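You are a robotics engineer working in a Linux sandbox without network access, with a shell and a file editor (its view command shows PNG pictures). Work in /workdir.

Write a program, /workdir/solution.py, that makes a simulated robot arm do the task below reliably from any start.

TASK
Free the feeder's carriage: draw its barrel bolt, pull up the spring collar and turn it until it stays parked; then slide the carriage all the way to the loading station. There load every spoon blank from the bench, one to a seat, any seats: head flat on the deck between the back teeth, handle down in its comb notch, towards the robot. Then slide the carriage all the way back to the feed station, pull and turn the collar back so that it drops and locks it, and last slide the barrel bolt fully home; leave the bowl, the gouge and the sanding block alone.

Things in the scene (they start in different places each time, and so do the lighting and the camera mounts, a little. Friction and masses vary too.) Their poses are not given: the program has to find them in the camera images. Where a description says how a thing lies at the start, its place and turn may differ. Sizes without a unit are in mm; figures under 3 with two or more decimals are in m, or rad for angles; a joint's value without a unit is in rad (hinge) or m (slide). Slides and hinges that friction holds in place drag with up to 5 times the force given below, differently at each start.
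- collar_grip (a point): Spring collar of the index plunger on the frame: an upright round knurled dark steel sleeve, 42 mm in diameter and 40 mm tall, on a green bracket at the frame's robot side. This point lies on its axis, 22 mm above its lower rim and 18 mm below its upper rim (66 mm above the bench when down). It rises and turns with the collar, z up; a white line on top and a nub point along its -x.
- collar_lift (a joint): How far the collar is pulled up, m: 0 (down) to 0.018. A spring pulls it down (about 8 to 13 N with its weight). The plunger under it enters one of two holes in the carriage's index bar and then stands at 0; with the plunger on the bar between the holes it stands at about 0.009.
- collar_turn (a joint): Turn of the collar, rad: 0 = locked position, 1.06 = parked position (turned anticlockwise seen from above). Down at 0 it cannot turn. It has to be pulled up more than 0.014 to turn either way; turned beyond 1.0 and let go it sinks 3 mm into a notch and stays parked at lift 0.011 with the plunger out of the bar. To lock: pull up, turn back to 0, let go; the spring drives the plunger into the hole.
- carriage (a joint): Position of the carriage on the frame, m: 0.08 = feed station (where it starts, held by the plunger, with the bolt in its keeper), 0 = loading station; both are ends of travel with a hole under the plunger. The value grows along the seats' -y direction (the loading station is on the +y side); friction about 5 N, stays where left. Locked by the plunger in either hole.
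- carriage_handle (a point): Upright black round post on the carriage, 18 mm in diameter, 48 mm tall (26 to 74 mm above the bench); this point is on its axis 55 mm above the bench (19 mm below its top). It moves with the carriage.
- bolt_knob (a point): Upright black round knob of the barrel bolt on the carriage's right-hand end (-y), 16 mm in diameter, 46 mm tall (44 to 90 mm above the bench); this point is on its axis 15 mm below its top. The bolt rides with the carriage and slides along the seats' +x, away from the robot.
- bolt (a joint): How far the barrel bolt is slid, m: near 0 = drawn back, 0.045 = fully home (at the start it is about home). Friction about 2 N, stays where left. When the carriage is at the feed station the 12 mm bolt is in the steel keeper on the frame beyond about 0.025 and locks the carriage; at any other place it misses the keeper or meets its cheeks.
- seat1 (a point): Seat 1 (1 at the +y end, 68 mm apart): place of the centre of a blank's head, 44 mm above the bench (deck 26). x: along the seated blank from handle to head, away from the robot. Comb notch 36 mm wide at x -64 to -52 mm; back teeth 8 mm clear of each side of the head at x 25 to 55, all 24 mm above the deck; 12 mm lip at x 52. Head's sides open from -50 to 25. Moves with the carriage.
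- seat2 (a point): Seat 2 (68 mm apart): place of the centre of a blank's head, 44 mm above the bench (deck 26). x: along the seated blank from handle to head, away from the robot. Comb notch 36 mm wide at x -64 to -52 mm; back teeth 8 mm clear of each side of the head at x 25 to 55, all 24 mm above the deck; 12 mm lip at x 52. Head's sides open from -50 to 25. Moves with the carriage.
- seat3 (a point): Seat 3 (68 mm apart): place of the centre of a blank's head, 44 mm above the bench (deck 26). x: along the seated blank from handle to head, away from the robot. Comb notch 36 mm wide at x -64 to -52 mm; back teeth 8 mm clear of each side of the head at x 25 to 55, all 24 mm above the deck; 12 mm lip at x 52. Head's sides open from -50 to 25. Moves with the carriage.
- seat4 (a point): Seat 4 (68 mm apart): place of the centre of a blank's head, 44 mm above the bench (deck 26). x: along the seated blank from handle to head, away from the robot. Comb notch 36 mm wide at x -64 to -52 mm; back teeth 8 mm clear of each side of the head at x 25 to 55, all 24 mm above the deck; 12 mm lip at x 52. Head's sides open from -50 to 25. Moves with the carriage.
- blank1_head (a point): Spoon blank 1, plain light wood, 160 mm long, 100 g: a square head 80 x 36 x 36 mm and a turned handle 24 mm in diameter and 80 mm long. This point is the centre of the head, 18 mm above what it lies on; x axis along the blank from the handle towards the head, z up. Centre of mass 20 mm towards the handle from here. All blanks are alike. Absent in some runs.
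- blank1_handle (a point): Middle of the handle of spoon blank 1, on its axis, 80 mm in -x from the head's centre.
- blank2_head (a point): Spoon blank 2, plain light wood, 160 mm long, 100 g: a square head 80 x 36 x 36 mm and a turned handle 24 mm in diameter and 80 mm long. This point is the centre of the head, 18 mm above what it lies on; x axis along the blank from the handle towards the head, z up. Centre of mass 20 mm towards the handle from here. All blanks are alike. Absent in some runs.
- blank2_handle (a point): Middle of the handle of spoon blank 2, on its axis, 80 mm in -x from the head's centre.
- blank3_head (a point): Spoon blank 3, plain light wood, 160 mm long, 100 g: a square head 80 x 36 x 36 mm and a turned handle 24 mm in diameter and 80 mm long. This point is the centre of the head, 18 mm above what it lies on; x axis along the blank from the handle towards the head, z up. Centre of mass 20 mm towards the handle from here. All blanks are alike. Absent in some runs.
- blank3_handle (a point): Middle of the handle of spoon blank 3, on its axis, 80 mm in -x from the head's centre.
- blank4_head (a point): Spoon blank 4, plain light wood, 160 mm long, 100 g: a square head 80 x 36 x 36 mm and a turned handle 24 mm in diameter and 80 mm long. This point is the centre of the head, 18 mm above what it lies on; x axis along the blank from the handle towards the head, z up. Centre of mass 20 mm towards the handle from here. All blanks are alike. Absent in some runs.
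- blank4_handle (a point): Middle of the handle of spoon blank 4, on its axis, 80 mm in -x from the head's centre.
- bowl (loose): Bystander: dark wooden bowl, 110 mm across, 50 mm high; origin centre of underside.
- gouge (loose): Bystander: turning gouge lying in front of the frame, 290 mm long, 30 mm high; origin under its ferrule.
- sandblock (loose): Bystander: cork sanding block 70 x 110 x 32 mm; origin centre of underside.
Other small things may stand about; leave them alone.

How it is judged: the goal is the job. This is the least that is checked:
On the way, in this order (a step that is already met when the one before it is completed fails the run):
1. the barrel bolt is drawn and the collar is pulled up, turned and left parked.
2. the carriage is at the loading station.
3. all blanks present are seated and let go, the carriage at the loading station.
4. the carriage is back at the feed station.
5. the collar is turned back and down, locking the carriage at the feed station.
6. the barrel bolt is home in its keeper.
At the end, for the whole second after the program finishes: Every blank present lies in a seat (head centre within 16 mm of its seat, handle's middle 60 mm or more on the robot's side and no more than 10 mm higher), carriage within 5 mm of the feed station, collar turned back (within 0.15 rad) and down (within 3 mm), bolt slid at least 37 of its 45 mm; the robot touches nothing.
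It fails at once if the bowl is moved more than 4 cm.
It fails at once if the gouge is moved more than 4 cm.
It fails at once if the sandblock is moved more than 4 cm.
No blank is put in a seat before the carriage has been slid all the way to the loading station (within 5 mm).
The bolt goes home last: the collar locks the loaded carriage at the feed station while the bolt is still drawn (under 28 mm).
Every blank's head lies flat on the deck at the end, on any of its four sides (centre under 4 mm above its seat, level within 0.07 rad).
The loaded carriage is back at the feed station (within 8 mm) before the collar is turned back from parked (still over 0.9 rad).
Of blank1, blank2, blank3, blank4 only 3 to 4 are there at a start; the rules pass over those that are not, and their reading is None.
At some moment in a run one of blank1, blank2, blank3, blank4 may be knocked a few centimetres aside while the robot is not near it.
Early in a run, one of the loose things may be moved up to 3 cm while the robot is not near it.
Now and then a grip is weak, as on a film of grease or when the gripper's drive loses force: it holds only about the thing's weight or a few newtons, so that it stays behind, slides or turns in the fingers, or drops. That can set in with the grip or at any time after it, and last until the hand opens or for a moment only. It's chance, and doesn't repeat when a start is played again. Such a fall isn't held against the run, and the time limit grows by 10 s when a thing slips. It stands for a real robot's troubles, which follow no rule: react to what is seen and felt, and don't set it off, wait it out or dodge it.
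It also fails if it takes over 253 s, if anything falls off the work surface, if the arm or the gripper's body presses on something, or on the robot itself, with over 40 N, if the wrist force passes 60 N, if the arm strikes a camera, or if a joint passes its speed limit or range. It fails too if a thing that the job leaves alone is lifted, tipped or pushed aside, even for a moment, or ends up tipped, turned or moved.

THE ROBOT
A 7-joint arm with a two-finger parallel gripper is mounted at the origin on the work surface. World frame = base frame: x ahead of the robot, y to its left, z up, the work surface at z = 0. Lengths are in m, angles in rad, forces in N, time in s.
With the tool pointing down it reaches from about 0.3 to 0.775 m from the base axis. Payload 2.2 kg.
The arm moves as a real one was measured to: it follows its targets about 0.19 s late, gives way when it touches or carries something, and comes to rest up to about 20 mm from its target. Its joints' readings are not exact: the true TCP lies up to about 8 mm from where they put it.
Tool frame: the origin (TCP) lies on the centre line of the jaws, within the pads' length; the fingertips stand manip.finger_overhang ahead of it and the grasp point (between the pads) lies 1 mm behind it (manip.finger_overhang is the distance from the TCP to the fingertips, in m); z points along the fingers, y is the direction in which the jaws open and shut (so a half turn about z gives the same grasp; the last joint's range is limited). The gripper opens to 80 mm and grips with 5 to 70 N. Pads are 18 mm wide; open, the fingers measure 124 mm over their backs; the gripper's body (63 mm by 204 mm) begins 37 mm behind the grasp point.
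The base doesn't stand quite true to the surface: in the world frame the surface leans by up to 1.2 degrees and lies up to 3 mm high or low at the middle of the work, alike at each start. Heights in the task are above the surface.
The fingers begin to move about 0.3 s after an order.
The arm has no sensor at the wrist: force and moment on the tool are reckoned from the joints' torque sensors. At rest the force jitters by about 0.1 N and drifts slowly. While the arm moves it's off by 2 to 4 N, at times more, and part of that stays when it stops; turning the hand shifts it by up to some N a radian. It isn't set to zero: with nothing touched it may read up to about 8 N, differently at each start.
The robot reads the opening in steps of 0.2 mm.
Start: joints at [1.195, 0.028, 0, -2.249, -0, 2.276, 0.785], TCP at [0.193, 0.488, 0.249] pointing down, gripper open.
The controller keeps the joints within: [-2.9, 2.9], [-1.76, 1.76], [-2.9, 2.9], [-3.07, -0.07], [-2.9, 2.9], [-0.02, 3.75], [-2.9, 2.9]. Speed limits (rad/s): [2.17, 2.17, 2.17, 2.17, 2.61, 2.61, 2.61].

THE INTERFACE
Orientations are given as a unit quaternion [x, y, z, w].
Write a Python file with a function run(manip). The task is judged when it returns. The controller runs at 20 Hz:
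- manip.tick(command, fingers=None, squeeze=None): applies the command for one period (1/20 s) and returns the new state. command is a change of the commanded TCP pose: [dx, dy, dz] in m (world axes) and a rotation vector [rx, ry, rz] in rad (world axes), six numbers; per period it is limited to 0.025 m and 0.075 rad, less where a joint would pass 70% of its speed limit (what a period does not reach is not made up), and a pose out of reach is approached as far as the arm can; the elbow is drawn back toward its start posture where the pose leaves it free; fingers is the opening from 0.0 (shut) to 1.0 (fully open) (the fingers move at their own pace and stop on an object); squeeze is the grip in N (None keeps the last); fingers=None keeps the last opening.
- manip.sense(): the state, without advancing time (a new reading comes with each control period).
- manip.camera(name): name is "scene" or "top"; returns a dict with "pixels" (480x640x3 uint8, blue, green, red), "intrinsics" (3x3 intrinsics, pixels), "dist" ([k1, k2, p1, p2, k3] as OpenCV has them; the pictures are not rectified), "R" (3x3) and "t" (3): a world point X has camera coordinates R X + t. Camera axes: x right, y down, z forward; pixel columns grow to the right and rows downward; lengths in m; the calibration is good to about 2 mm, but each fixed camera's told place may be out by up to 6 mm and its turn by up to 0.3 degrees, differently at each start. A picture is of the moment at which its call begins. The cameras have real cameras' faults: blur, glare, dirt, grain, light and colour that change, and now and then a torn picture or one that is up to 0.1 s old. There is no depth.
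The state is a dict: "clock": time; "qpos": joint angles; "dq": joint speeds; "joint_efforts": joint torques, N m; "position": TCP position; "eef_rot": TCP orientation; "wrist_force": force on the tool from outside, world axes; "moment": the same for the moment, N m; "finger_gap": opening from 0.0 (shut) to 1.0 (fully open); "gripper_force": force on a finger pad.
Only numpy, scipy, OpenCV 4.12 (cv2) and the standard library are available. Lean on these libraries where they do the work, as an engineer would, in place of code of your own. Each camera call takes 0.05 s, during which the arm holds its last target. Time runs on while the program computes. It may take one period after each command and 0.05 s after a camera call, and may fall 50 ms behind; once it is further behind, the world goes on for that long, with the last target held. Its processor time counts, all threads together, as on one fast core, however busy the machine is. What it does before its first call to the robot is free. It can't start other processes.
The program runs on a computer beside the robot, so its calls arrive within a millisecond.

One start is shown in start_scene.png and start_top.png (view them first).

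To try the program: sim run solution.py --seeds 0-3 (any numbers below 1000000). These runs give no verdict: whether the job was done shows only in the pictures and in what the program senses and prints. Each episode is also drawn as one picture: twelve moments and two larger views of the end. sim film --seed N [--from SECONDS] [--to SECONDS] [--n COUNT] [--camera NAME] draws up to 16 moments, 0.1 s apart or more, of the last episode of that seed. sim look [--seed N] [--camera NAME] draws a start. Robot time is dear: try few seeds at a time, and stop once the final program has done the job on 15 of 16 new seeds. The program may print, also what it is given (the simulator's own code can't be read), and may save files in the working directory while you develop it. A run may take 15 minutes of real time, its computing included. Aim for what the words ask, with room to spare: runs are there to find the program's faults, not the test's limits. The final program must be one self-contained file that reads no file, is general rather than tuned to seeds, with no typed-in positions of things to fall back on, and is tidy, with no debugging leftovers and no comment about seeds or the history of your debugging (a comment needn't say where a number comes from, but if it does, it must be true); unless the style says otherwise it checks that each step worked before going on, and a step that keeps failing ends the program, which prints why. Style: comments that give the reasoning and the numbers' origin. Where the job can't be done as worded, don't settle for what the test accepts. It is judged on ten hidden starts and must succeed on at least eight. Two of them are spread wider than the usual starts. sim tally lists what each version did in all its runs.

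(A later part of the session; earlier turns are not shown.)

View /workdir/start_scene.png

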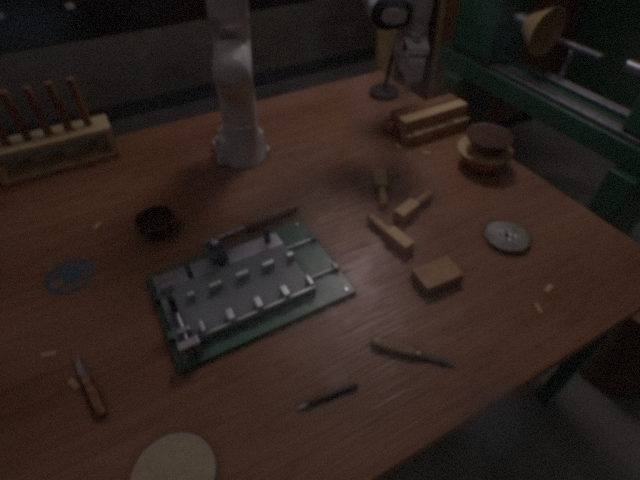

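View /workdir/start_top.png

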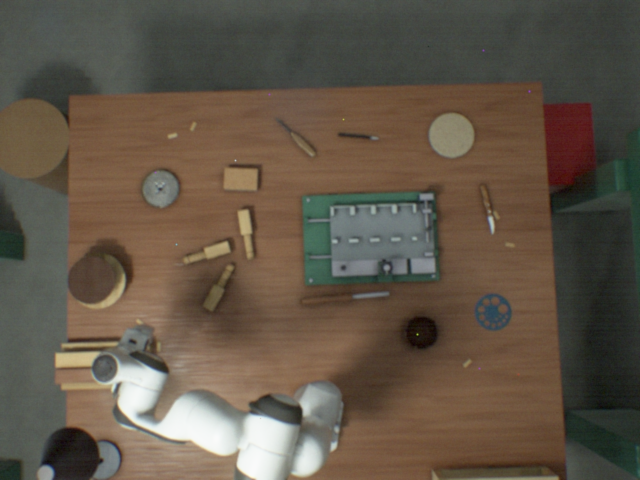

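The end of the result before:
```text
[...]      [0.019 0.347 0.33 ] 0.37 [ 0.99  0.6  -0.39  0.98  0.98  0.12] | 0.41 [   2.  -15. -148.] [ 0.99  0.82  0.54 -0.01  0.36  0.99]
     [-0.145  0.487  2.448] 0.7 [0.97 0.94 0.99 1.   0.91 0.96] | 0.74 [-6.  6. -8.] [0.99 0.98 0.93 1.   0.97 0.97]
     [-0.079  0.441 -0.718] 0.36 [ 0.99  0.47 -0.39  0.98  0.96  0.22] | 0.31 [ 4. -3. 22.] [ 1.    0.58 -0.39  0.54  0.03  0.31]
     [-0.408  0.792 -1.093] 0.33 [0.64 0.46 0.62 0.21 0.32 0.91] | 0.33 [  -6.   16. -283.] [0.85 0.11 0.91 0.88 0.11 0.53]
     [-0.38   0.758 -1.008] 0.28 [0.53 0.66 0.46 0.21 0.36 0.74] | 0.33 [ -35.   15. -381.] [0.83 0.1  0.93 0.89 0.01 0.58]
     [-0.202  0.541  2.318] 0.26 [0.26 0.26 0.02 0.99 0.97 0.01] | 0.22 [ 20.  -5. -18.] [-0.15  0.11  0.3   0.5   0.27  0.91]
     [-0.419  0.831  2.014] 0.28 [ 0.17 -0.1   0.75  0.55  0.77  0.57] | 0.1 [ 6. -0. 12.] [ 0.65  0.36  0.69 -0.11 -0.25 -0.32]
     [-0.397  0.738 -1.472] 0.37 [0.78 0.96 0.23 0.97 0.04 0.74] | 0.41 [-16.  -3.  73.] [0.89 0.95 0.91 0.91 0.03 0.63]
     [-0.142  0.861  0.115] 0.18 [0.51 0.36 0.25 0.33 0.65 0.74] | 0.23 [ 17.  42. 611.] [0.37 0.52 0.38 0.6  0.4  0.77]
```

```bash
cd /workdir; cat > p_arm.py <<'E'

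# ---------------------------------------------------------------- arm

DT = 0.05
UP = np.array([0.0, 0.0, 1.0])
ALL, NONE, LEVEL = np.eye(3), np.zeros((3, 3)), np.diag([1.0, 1.0, 0.0])


def only(direction):
    return np.outer(direction, direction)


def heading(yaw):
    return np.array([np.cos(yaw), np.sin(yaw), 0.0])


class Arm:
    """Position and force control of the downward-pointing hand, in world coordinates.

    The command is `goal` plus `trim`.  Friction leaves the arm up to 7 mm from its
    command, so along `held` axes the trim integrates the position error; along `soft`
    axes it gives way to the force instead.  At yaw 0 the jaws open along y.
    """

    def __init__(self, manip):
        self.manip, self.state = manip, manip.sense()
        self.sent_position = self.position
        self.sent_rotation = Rotation.from_quat(self.state["eef_rot"])
        x_axis = self.sent_rotation.apply([1, 0, 0])
        self.yaw = np.arctan2(x_axis[1], x_axis[0])
        self.goal, self.trim, self.turn_trim = self.position, np.zeros(3), np.zeros(3)
        self.trail = deque([(self.goal, self.yaw)], maxlen=4)   # the arm is about 4 periods late
        self.forces = deque([self.state["wrist_force"]], maxlen=4)
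        self.zero = np.zeros(3)
        self.opening, self.squeeze = JAW_MAX, 20.0

    @property
    def position(self):
        return np.array(self.state["position"])

    @property
    def gap(self):
        return self.state["finger_gap"] * JAW_MAX

    @property
    def force(self):
        return np.mean(list(self.forces)[-2:], axis=0) - self.zero

    def tare(self):
        """The force reading has an offset that changes with the pose: zero it before a contact."""
        self.zero = np.mean(self.forces, axis=0)

    @staticmethod
    def attitude(yaw):
        return Rotation.from_euler("xz", (np.pi, yaw))

    def turn_error(self, yaw):
        return (self.attitude(yaw) * Rotation.from_quat(self.state["eef_rot"]).inv()).as_rotvec()

    def step(self, held=ALL, soft=NONE, slack=1.0):
        """One control period.  Forces under `slack` are taken for the reading's own error."""
        due, due_yaw = self.trail[0]
        # At speed the error is mostly lag, which must not be integrated.
        pace = np.linalg.norm(self.goal - due) / 0.02 + abs(self.yaw - due_yaw) / 0.1
        gain = 0.15 / (1 + pace ** 2)
        self.trim += gain * held @ np.clip(due - self.position, -0.01, 0.01)
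        if held is ALL:
            self.turn_trim += gain * np.clip(self.turn_error(due_yaw), -0.04, 0.04)
        load = soft @ self.force
        size = np.linalg.norm(load)
        if size > slack:
            self.trim += load / size * min(8e-5 * size, 0.002)

        # Stay inside the controller's limits per period, since it drops any excess.
        shift = self.goal + self.trim - self.sent_position
        shift *= 0.024 / max(0.024, np.linalg.norm(shift))
        turn = (Rotation.from_rotvec(self.turn_trim) * self.attitude(self.yaw) * self.sent_rotation.inv()).as_rotvec()
        turn *= 0.072 / max(0.072, np.linalg.norm(turn))
        self.state = self.manip.tick(np.r_[shift, turn], self.opening / JAW_MAX, self.squeeze)
        self.sent_position = self.sent_position + shift
        self.sent_rotation = Rotation.from_rotvec(turn) * self.sent_rotation
        self.trail.append((self.goal, self.yaw))
        self.forces.append(self.state["wrist_force"])

    def wait(self, seconds, **mode):
        for _ in range(round(seconds / DT)):
            self.step(**mode)

    def rebase(self):
        """After a contact, take the hand's actual place as the goal without changing the command."""
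        self.trim = self.trim + self.goal - self.position
        self.goal = self.position
        self.trail.extend([(self.goal, self.yaw)] * self.trail.maxlen)

    def move(self, target, yaw=None, speed=0.35, stop=None, **mode):
        """Go straight to a pose, at most at `speed`; False if `stop()` cut the move short."""
        start, start_yaw = self.goal, self.yaw
        way, turn = np.asarray(target) - start, 0.0 if yaw is None else yaw - start_yaw
        length = np.linalg.norm(way)
        # The smooth-step profile peaks at 1.5 times its mean speed; 1 m/s^2 and 1.3 rad/s at most.
        seconds = max(1.5 * length / speed, np.sqrt(6 * length / 1.0), 1.5 * abs(turn) / 1.3, 0.2)
        for t in np.linspace(0, 1, int(np.ceil(seconds / DT)) + 1)[1:]:
            share = t * t * (3 - 2 * t)
            self.goal, self.yaw = start + share * way, start_yaw + share * turn
            self.step(**mode)
            if stop and stop():
                return False
        return True

    def settle(self, within=0.001):
        """Let the trim bring the hand onto its goal; two seconds are enough for that."""
        good = 0
        for _ in range(round(2.0 / DT)):
            self.step()
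            there = (np.linalg.norm(self.goal - self.position) < within
                     and np.linalg.norm(self.turn_error(self.yaw)) < 0.012)
            good = good + 1 if there else 0
            if good == 3:
                break

    def push(self, direction, reach, speed, limit, held=NONE, soft=NONE):
        """Advance until the opposing force passes `limit` (True) or for `reach` (False)."""
        start = self.position
        # The command may lead the hand by as much as the arm gives way under the limit.
        for _ in range(int((reach + 0.05) / (speed * DT))):
            if -self.force @ direction > limit:
                return True
            if (self.position - start) @ direction >= reach:
                return False
            self.goal = self.goal + direction * speed * DT
            self.step(held, soft)
        return True

    def relax(self, soft=ALL, held=NONE, below=1.5):
        """Give way until nothing loads the hand along the `soft` axes."""
        calm = 0
        for _ in range(round(2.5 / DT)):
            self.step(held, soft, slack=below / 2)
            calm = calm + 1 if np.linalg.norm(soft @ self.force) < below else 0
            if calm == 3:
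                break

    def jaws(self, opening, squeeze=None, **mode):
        """Move the fingers and wait until they have stopped; returns the gap."""
        self.opening, self.squeeze = opening, squeeze or self.squeeze
        self.wait(0.4, **mode)      # they only start after about 0.3 s
        gaps = deque([self.gap], maxlen=4)
        for _ in range(round(2.5 / DT)):
            self.step(**mode)
            gaps.append(self.gap)
            if len(gaps) == gaps.maxlen and np.ptp(gaps) < 0.0003:
                break
        return self.gap
E
cat > dbg.py <<'E'

import pickle as _pk, time as _tm
class _Spy:
    def __init__(s,m): s.m=m; s.L=[]; s.P=[]; s.finger_overhang=m.finger_overhang; s.c=m.sense()['position'].copy(); s.t=0
    def sense(s): return s.m.sense()
    def camera(s,n):
        r=s.m.camera(n); s.P.append((s.m.sense()['clock'],n,r)); return r
    def tick(s,c,f=None,q=None):
        r=s.m.tick(c,f,q); s.c=s.c+c[:3]; s.t=r['clock']
        R=Rotation.from_quat(r['eef_rot']).as_matrix()
        s.L.append(np.r_[r['clock'],s.c,r['position'],np.arctan2(R[1,0],R[0,0]),R[:2,2],r['wrist_force'],r['moment'],r['finger_gap']*80,r['gripper_force'],f*80,q,r['qpos']]); return r
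_run=run
def run(m):
    global SPY
    s=SPY=_Spy(m)
    try: _run(s)
    finally:
        tag='%d'%(abs(s.P[0][2]['t'][0])*1e7%1e4); print('TAG',tag,'t=%.1f'%s.t)
        _pk.dump((np.array(s.L),s.P),open('/workdir/d/r%s.pkl'%tag,'wb'))
E
cat > p_exp.py <<'E'
def run(m):
    a=Arm(m); T=View(m,'top');S=View(m,'scene'); F=(find_feeder(T)[0]+find_feeder(S)[0])/2; print(F)
    P=lambda xy,z: place(F,np.r_[xy,z])
    def say(*x): print('%.1f'%a.state['clock'],*x,'pos',(place(inverse(F),a.position)*1e3).round(1),'F',a.force.round(1),'gap %.1f'%(a.gap*1e3))
    def touch(p,z):
        a.opening=0; a.move(np.r_[a.goal[:2],.13]); a.move(np.r_[p[:2],.13],F[2]); a.move(np.r_[p[:2],z+.008+.018]); a.settle(); a.tare()
        a.push(-UP,.035,.015,4,LEVEL); say('touch',(a.position*1e3).round(1), round((a.position[2]-z-.008)*1e3,1)); a.wait(.5,held=LEVEL); say('rest'); a.relax(only(UP),LEVEL); a.rebase()
    for xy in ((.3,.42),(.68,.42),(.76,-.2),(.3,-.15)): touch(np.array(xy),0)
    touch(P((-.02,.1),0),.026);touch(P((-.02,-.1),0),.026); touch(P(COLLAR,0),CAP_Z)
    def grip(xy,z,yaw,op,sq):
        a.opening=op; a.move(np.r_[a.goal[:2],.13]); a.move(P(xy,.13),F[2]+yaw); a.settle(.002); a.move(P(xy,z),speed=.1); a.settle(); a.tare(); say('pre')
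        j=heading(a.yaw+np.pi/2); a.jaws(0,sq,held=ALL-only(j),soft=only(j)); say('closed'); a.relax(only(j),ALL-only(j)); say('relaxed'); a.rebase(); return j
    N=[];B=[]
    for yaw in (.7,-.7):
        j=grip(COLLAR,.07,yaw,.08,30); N.append(j[:2]);B.append(j@(a.position-P(COLLAR,0))); a.jaws(.08)
    d=np.linalg.solve(N,B); print('offset',d); F[:2]+=d
    X,Y=heading(F[2]),heading(F[2]+np.pi/2)
    grip(KNOB,.077,-np.pi/2,.045,50); a.push(-X,.06,.02,25,soft=ALL-only(X)); say('bolt'); a.relax(); say('relaxed'); a.rebase(); a.jaws(.045)
    grip(COLLAR,.068,-.53,.07,70); a.push(UP,.03,.015,22,soft=LEVEL); say('lift'); a.wait(.4,held=NONE,soft=LEVEL); say('lift')
    a.move(a.goal,a.yaw+.9,held=NONE,soft=LEVEL,slack=4)
    for i in range(25):
        a.yaw+=.012; a.step(NONE,LEVEL,4)
        if a.state['moment'][2]<-1.5: break
    a.wait(.4,held=NONE,soft=LEVEL,slack=4); say('turned',a.state['moment'])
    a.push(-UP,.03,.015,2,soft=LEVEL); say('down'); a.relax(); a.rebase(); a.jaws(.07); touch(P(COLLAR,0),CAP_Z)
    grip(POST,.062,0,.045,60); a.push(Y,.1,.025,38,soft=ALL-only(Y)); say('slid'); a.relax(); say('relaxed'); a.rebase(); a.jaws(.045)
    a.move(a.goal+UP*.08); a.move([.19,.49,.25],1.2); a.wait(.4); View(m,'top');View(m,'scene')
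E
cat p_head.py p_vis.py p_arm.py p_exp.py dbg.py > exp.py; sim run exp.py --seeds 3
cat > tr.py <<'E'
import pickle,numpy as np,pl,sys
L,P=pickle.load(open('d/r%s.pkl'%sys.argv[1],'rb'));L=L[(L[:,0]>float(sys.argv[2]))&(L[:,0]<float(sys.argv[3]))]
pl.plot(L[:,0],[('x',L[:,[1,4]]*1e3),('y',L[:,[2,5]]*1e3),('z',L[:,[3,6]]*1e3),('yaw',L[:,7]),('tilt',L[:,8:10]),('F',L[:,10:13]),('M',L[:,13:16]),('gap,gf,cmd',L[:,16:19])],sys.argv[4] if len(sys.argv)>4 else 'a.png',H=180)
E
```

```text
seed 3: ran (142.1 s, 0.2 s of it while the program computed)
  peaks (forces smoothed over 0.04 s; joint_speed as a share of its limit): {'wrist_N': 32.81, 'joint_speed': 0.72}
  printed:
    [ 0.62318815 -0.23222047  0.0125454 ]
    7.2 touch [297.4 416.4  16.8] 8.8 pos [-317.6  652.6   16.8] F [-2.5 -4.1  6.1] gap 0.4
    7.8 rest pos [-317.6  652.7   16.9] F [-5.2 -7.9 11. ] gap 0.4
    15.0 touch [678.9 420.6  22. ] 14.0 pos [ 63.9 652.   22. ] F [-3.1 -1.5  4. ] gap 0.4
    15.5 rest pos [ 64.1 652.   22. ] F [-5.1 -2.2  5.4] gap 0.4
    23.9 touch [ 761.4 -200.    15.6] 7.6 pos [138.6  30.4  15.6] F [-6.   2.4  8. ] gap 0.4
    24.4 rest pos [139.4  30.2  15.7] F [-4.1  2.1  4.5] gap 0.4
    33.3 touch [ 300.6 -150.5    9. ] 1.0 pos [-321.6   85.8    9. ] F [-2.9  1.8  6.7] gap 0.4
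    33.8 rest pos [-321.5   85.8    9.1] F [-4.3  2.3  9.5] gap 0.4
    41.2 touch [ 600.5 -132.3   39.5] 5.5 pos [-21.4 100.2  39.5] F [-7.2  1.1  8.1] gap 0.4
    41.8 rest pos [-20.7 100.1  39.6] F [-5.3  0.8  4.4] gap 0.4
    47.8 touch [ 606.  -335.    54.2] 20.2 pos [ -18.5 -102.6   54.2] F [ 1.2 -2.4  4.4] gap 0.4
    48.2 rest pos [ -20.5 -102.6   54. ] F [ 1.6 -3.9  4.6] gap 0.4
    55.9 touch [ 470.2 -262.5  100.9] 3.9 pos [-153.3  -28.3  100.9] F [-2.3  0.3  4.8] gap 0.4
    56.4 rest pos [-153.2  -28.4  101. ] F [-3.5  0.9  4.7] gap 0.4
    64.5 pre pos [-150.1  -29.8   70.1] F [ 0.1 -0.1  0. ] gap 80.1
    65.3 closed pos [-149.7  -30.5   70.2] F [ 3.4 -3.4 -2.9] gap 41.4
    67.2 relaxed pos [-149.5  -30.7   70.3] F [ 1.2 -0.7 -2.9] gap 41.4
    75.0 pre pos [-149.1  -30.8   69. ] F [-0.1  0.  -0.1] gap 80.1
    75.8 closed pos [-149.4  -30.9   70.5] F [ 0.6 -1.8 -1.3] gap 41.4
    76.0 relaxed pos [-149.4  -30.9   70.5] F [ 0.8 -1.6 -1.3] gap 41.4
    offset [ 0.00040686 -0.00071736]
    83.5 pre pos [ -30.7 -172.3   75.2] F [ 0.1  0.  -0.1] gap 45.1
    84.3 closed pos [ -32.5 -172.4   76. ] F [-1.5  1.6  0.6] gap 15.2
    84.5 relaxed pos [ -32.5 -172.4   76. ] F [-1.5  1.6  0.6] gap 15.2
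    89.2 bolt pos [ -78.1 -172.3   74.9] F [25.1 -1.4 -3.2] gap 15.2
    91.7 relaxed pos [ -77.  -172.2   75.1] F [2.7 1.  1. ] gap 15.2
    99.0 pre pos [-150.4  -30.2   68.1] F [ 0.2 -0.1  0.1] gap 70.0
    99.8 closed pos [-150.9  -29.6   68.2] F [0.1 0.2 0.2] gap 41.0
    100.0 relaxed pos [-150.9  -29.6   68.2] F [0.1 0.1 0.4] gap 41.0
    103.8 lift pos [-150.9  -29.9   86.9] F [  3.9  -1.6 -22.3] gap 41.0
    104.2 lift pos [-150.9  -29.9   87. ] F [  5.4  -2.4 -27.4] gap 41.0
    106.8 turned [-2.0725442  -0.84172097 -1.96359092] pos [-150.5  -31.7   87.1] F [ -2.5   2.6 -24.4] gap 41.0
    110.5 down pos [-150.8  -31.    78.7] F [-2.6  1.2  2.1] gap 41.0
    117.3 touch [ 473.8 -264.6  111.1] 14.1 pos [-150.2  -29.8  111.1] F [-0.5  0.6  4.1] gap 0.4
    117.8 rest pos [-150.2  -29.8  111.1] F [-0.3  0.6  5. ] gap 0.4
    125.8 pre pos [-144.8  105.    62.2] F [ 0.1  0.  -0. ] gap 45.1
    126.5 closed pos [-145.4  106.7   62.2] F [ 2.9 -1.6 -3.1] gap 17.2
    127.1 relaxed pos [-145.4  106.7   62.2] F [ 3.  -1.4 -3. ] gap 17.2
    133.1 slid pos [-144.5  188.4   62.9] F [  1.5 -33.3  -2.2] gap 17.2
    135.6 relaxed pos [-144.5  187.3   62.9] F [-0.2 -4.6  1.8] gap 17.2
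    TAG 9220 t=140.3
seed 3 drawn, picture: /workdir/pics/film_16_3.png
1 run
```

```bash
cd /workdir; python3 tr.py 9220 40 70 a.png; python3 tr.py 9220 95 137 b.png
```

View /workdir/a.png

View /workdir/b.png

View /workdir/pics/film_16_3.png

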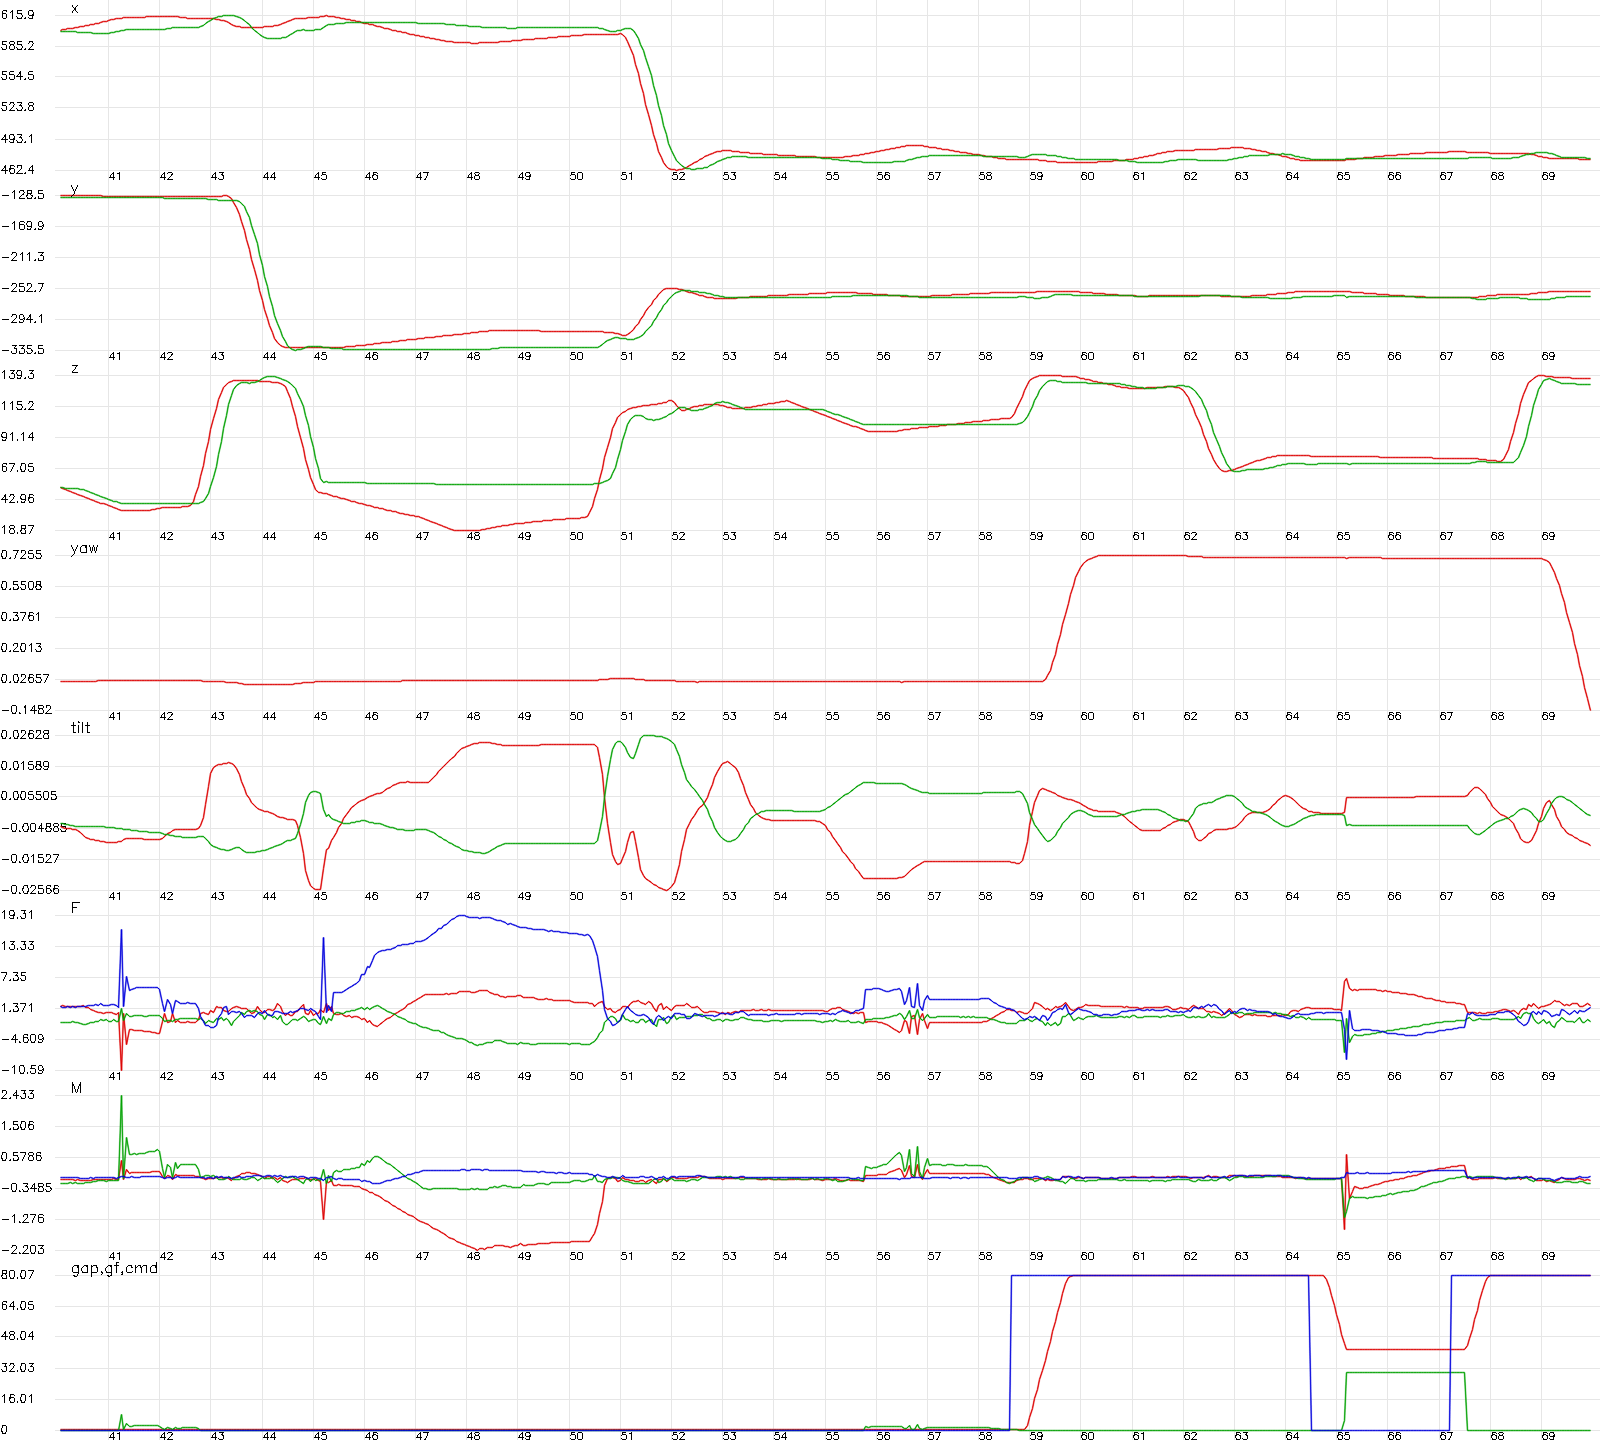

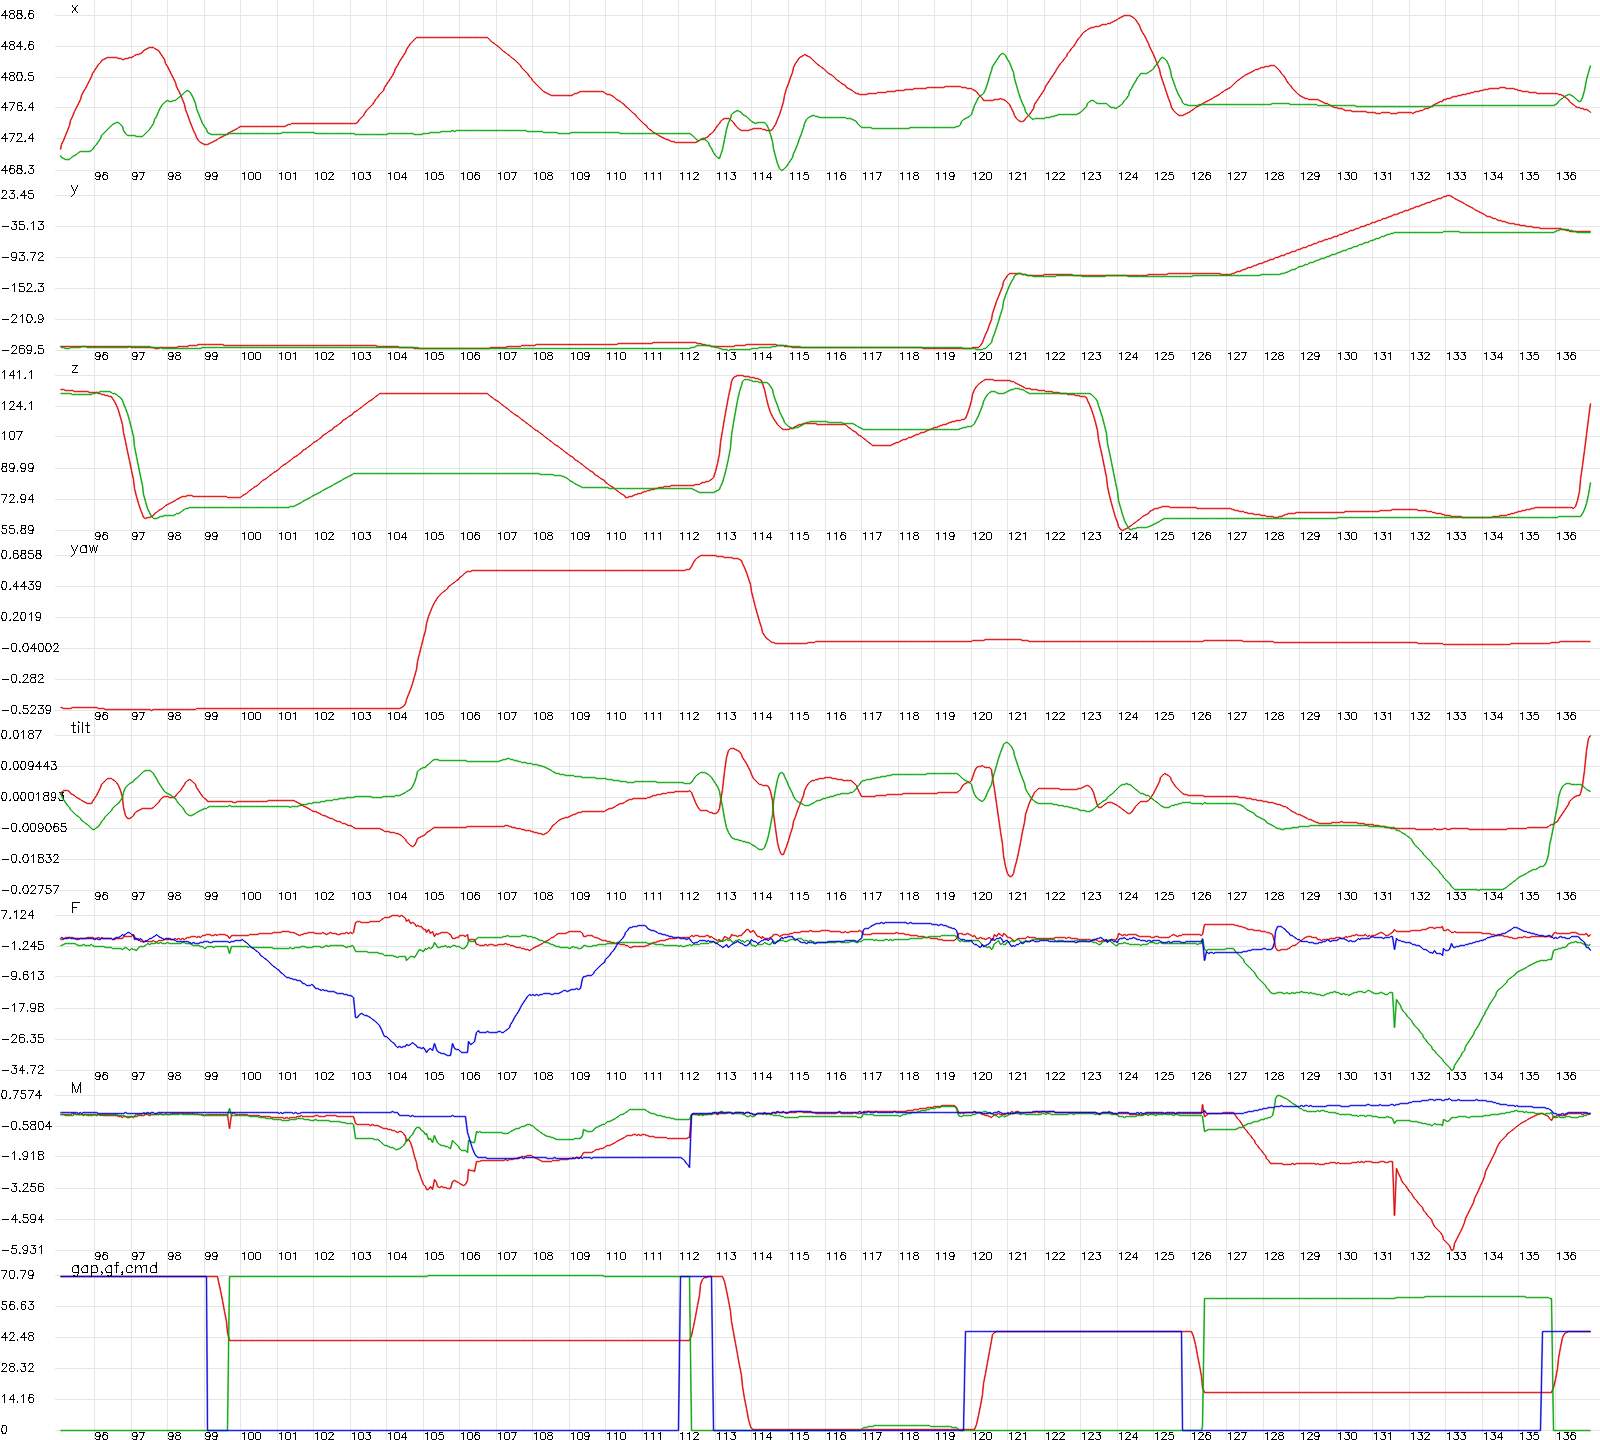

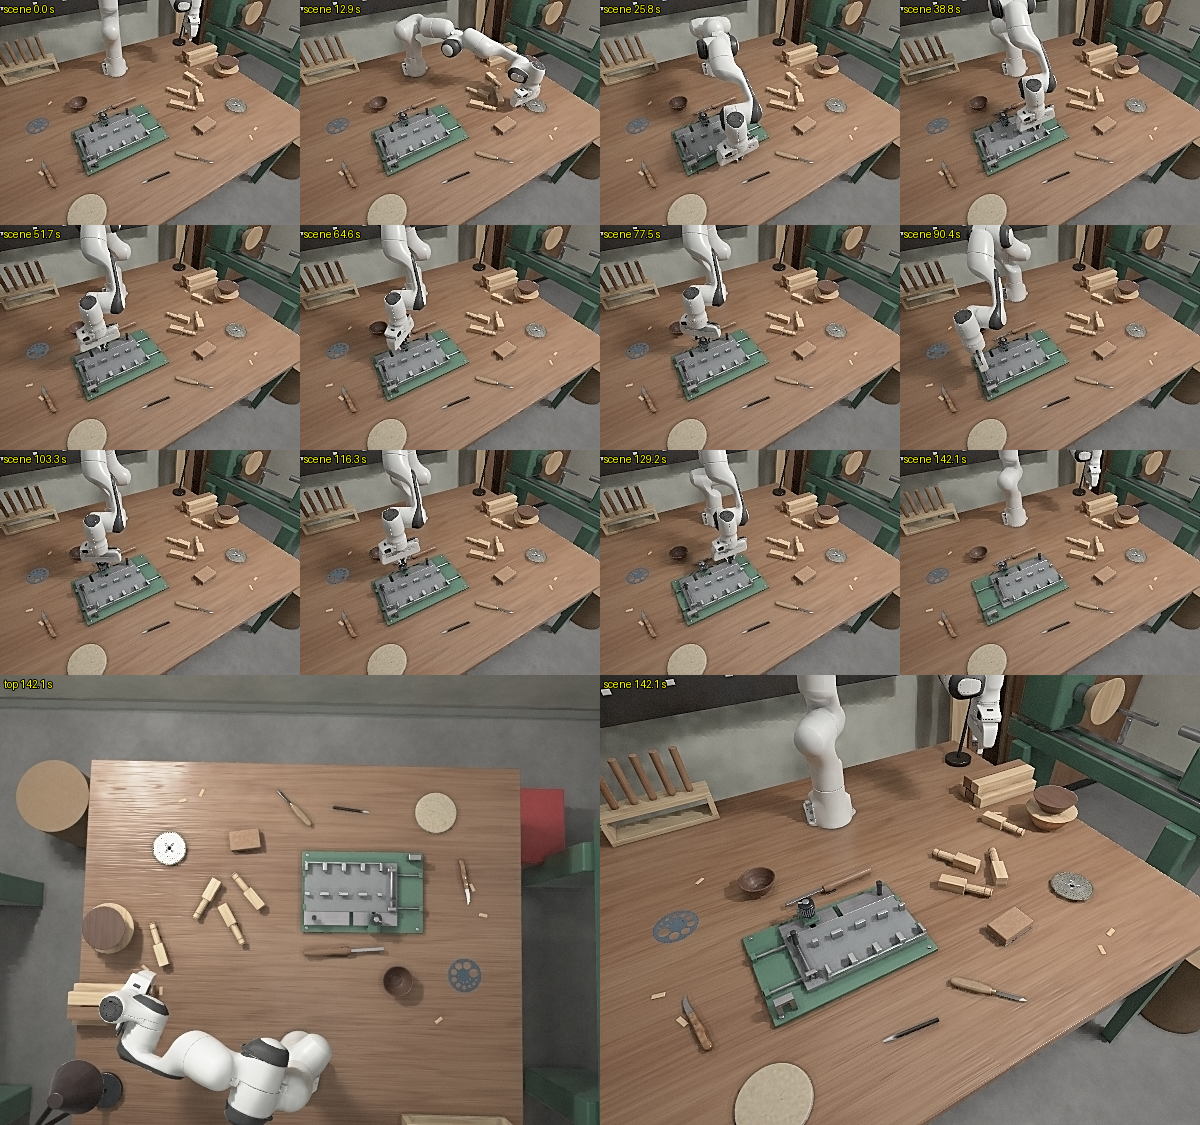

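```bash
cd /workdir; cat > idn.py <<'E'
import pickle,numpy as np
from scipy.optimize import least_squares
A=[0,0,0,.0825,-.0825,0,.088];Dd=[.333,0,.316,0,.384,0,0];AL=np.array([0,-1,1,1,-1,1,1])*np.pi/2
def fk(q):
    T=np.eye(4);Z=[];O=[]
    for a,d,al,t in zip(A,Dd,AL,q):
        c,s,ca,sa=np.cos(t),np.sin(t),np.cos(al),np.sin(al)
        T=T@np.array([[c,-s,0,a],[s*ca,c*ca,-sa,-d*sa],[s*sa,c*sa,ca,d*ca],[0,0,0,1]]);Z.append(T[:3,2]);O.append(T[:3,3])
    p=T[:3,3]+T[:3,2]*.2114
    return p,np.vstack([np.cross(Z,p-np.array(O)).T,np.array(Z).T])
if __name__=='__main__':
  L=pickle.load(open('d/arm.pkl','rb'))
  print(fk(L[0,18:])[0],L[0,4:7])
  L2,_=pickle.load(open('d/r9220.pkl','rb'))
  q=L2[:,20:27]; J=np.array([fk(x)[1] for x in q]); dq=np.gradient(q,.05,axis=0)
  free=(L2[:,17]<.05)&(np.abs(L2[:,12]-np.median(L2[:,12]))<2.5)&(L2[:,0]>1)
  p=L2[:,4:7];v=np.gradient(p,.05,axis=0);a=np.gradient(v,.05,axis=0)
  for dl in (0,.5,1,1.5,2):
    c=np.array([np.interp(np.arange(len(p))-dl,np.arange(len(p)),L2[:,1+i]) for i in range(3)]).T
    for i in range(3):
      X=np.c_[v[:,i],a[:,i],np.tanh(v[:,i]/.005),np.ones(len(p))][free&(abs(v[:,i])>.005)];y=(c-p)[:,i][free&(abs(v[:,i])>.005)]
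      w=np.linalg.lstsq(X,y,rcond=None)[0];print(dl,i,w.round(4),np.std(y-X@w).round(4))
  # joint friction through a hybrid stiffness
  c=L2[:,1:4]; mv=free&(np.linalg.norm(v,axis=1)>.01)
  K=np.einsum('nij,i,nik->njk',J,np.array([400,400,400,15,15,15.]),J)+np.diag([40,30,50,25,35,25,10.])
  C=(J@np.linalg.inv(K))[:,:3]
  X=np.concatenate([C*np.tanh(dq/.004)[:,None,:],v[:,:,None],a[:,:,None]*np.eye(3),np.tile(np.eye(3),(len(p),1,1))],2)[mv].reshape(-1,14); y=(c-p)[mv].ravel()
  w=np.linalg.lstsq(X,y,rcond=None)[0];print(w.round(4),np.std((y-X@w).reshape(-1,3),0))
  print(np.linalg.inv(C[2000]@J[2000,:3].T).round())
E
python3 idn.py
```

```text
[0.19257017 0.48808748 0.24575494] [0.19257061 0.48808861 0.24595494]
0 0 [0.2213 0.0274 0.0007 0.0011] 0.0076
0 1 [0.1714 0.0203 0.0014 0.0026] 0.0042
0 2 [0.18   0.0231 0.0018 0.0014] 0.0055
0.5 0 [0.1984 0.0237 0.0008 0.0011] 0.0074
0.5 1 [0.1472 0.0169 0.0016 0.0026] 0.0041
0.5 2 [0.1638 0.0199 0.0016 0.0014] 0.0051
1 0 [0.1754 0.0201 0.0009 0.001 ] 0.0072
1 1 [0.1229 0.0135 0.0017 0.0027] 0.004
1 2 [0.1476 0.0166 0.0014 0.0015] 0.0048
1.5 0 [0.1517 0.0172 0.001  0.001 ] 0.0071
1.5 1 [0.0981 0.011  0.0019 0.0027] 0.004
1.5 2 [0.1284 0.0138 0.0013 0.0015] 0.0046
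2 0 [0.1281 0.0143 0.0011 0.001 ] 0.007
2 1 [0.0733 0.0085 0.002  0.0027] 0.004
2 2 [0.1093 0.011  0.0011 0.0015] 0.0045
[-1.0290e-01  1.5434e+00 -4.8100e-01  1.7104e+00  1.2258e+00 -1.7060e-01
  3.0590e-01  1.7730e-01  2.5700e-02  2.1800e-02  2.3000e-02  1.7000e-03
  2.6000e-03  1.8000e-03] [0.0056106  0.00290275 0.004275  ]
[[ 638.  -85. -162.]
 [ -85.  533.   91.]
 [-162.   91.  650.]]
```

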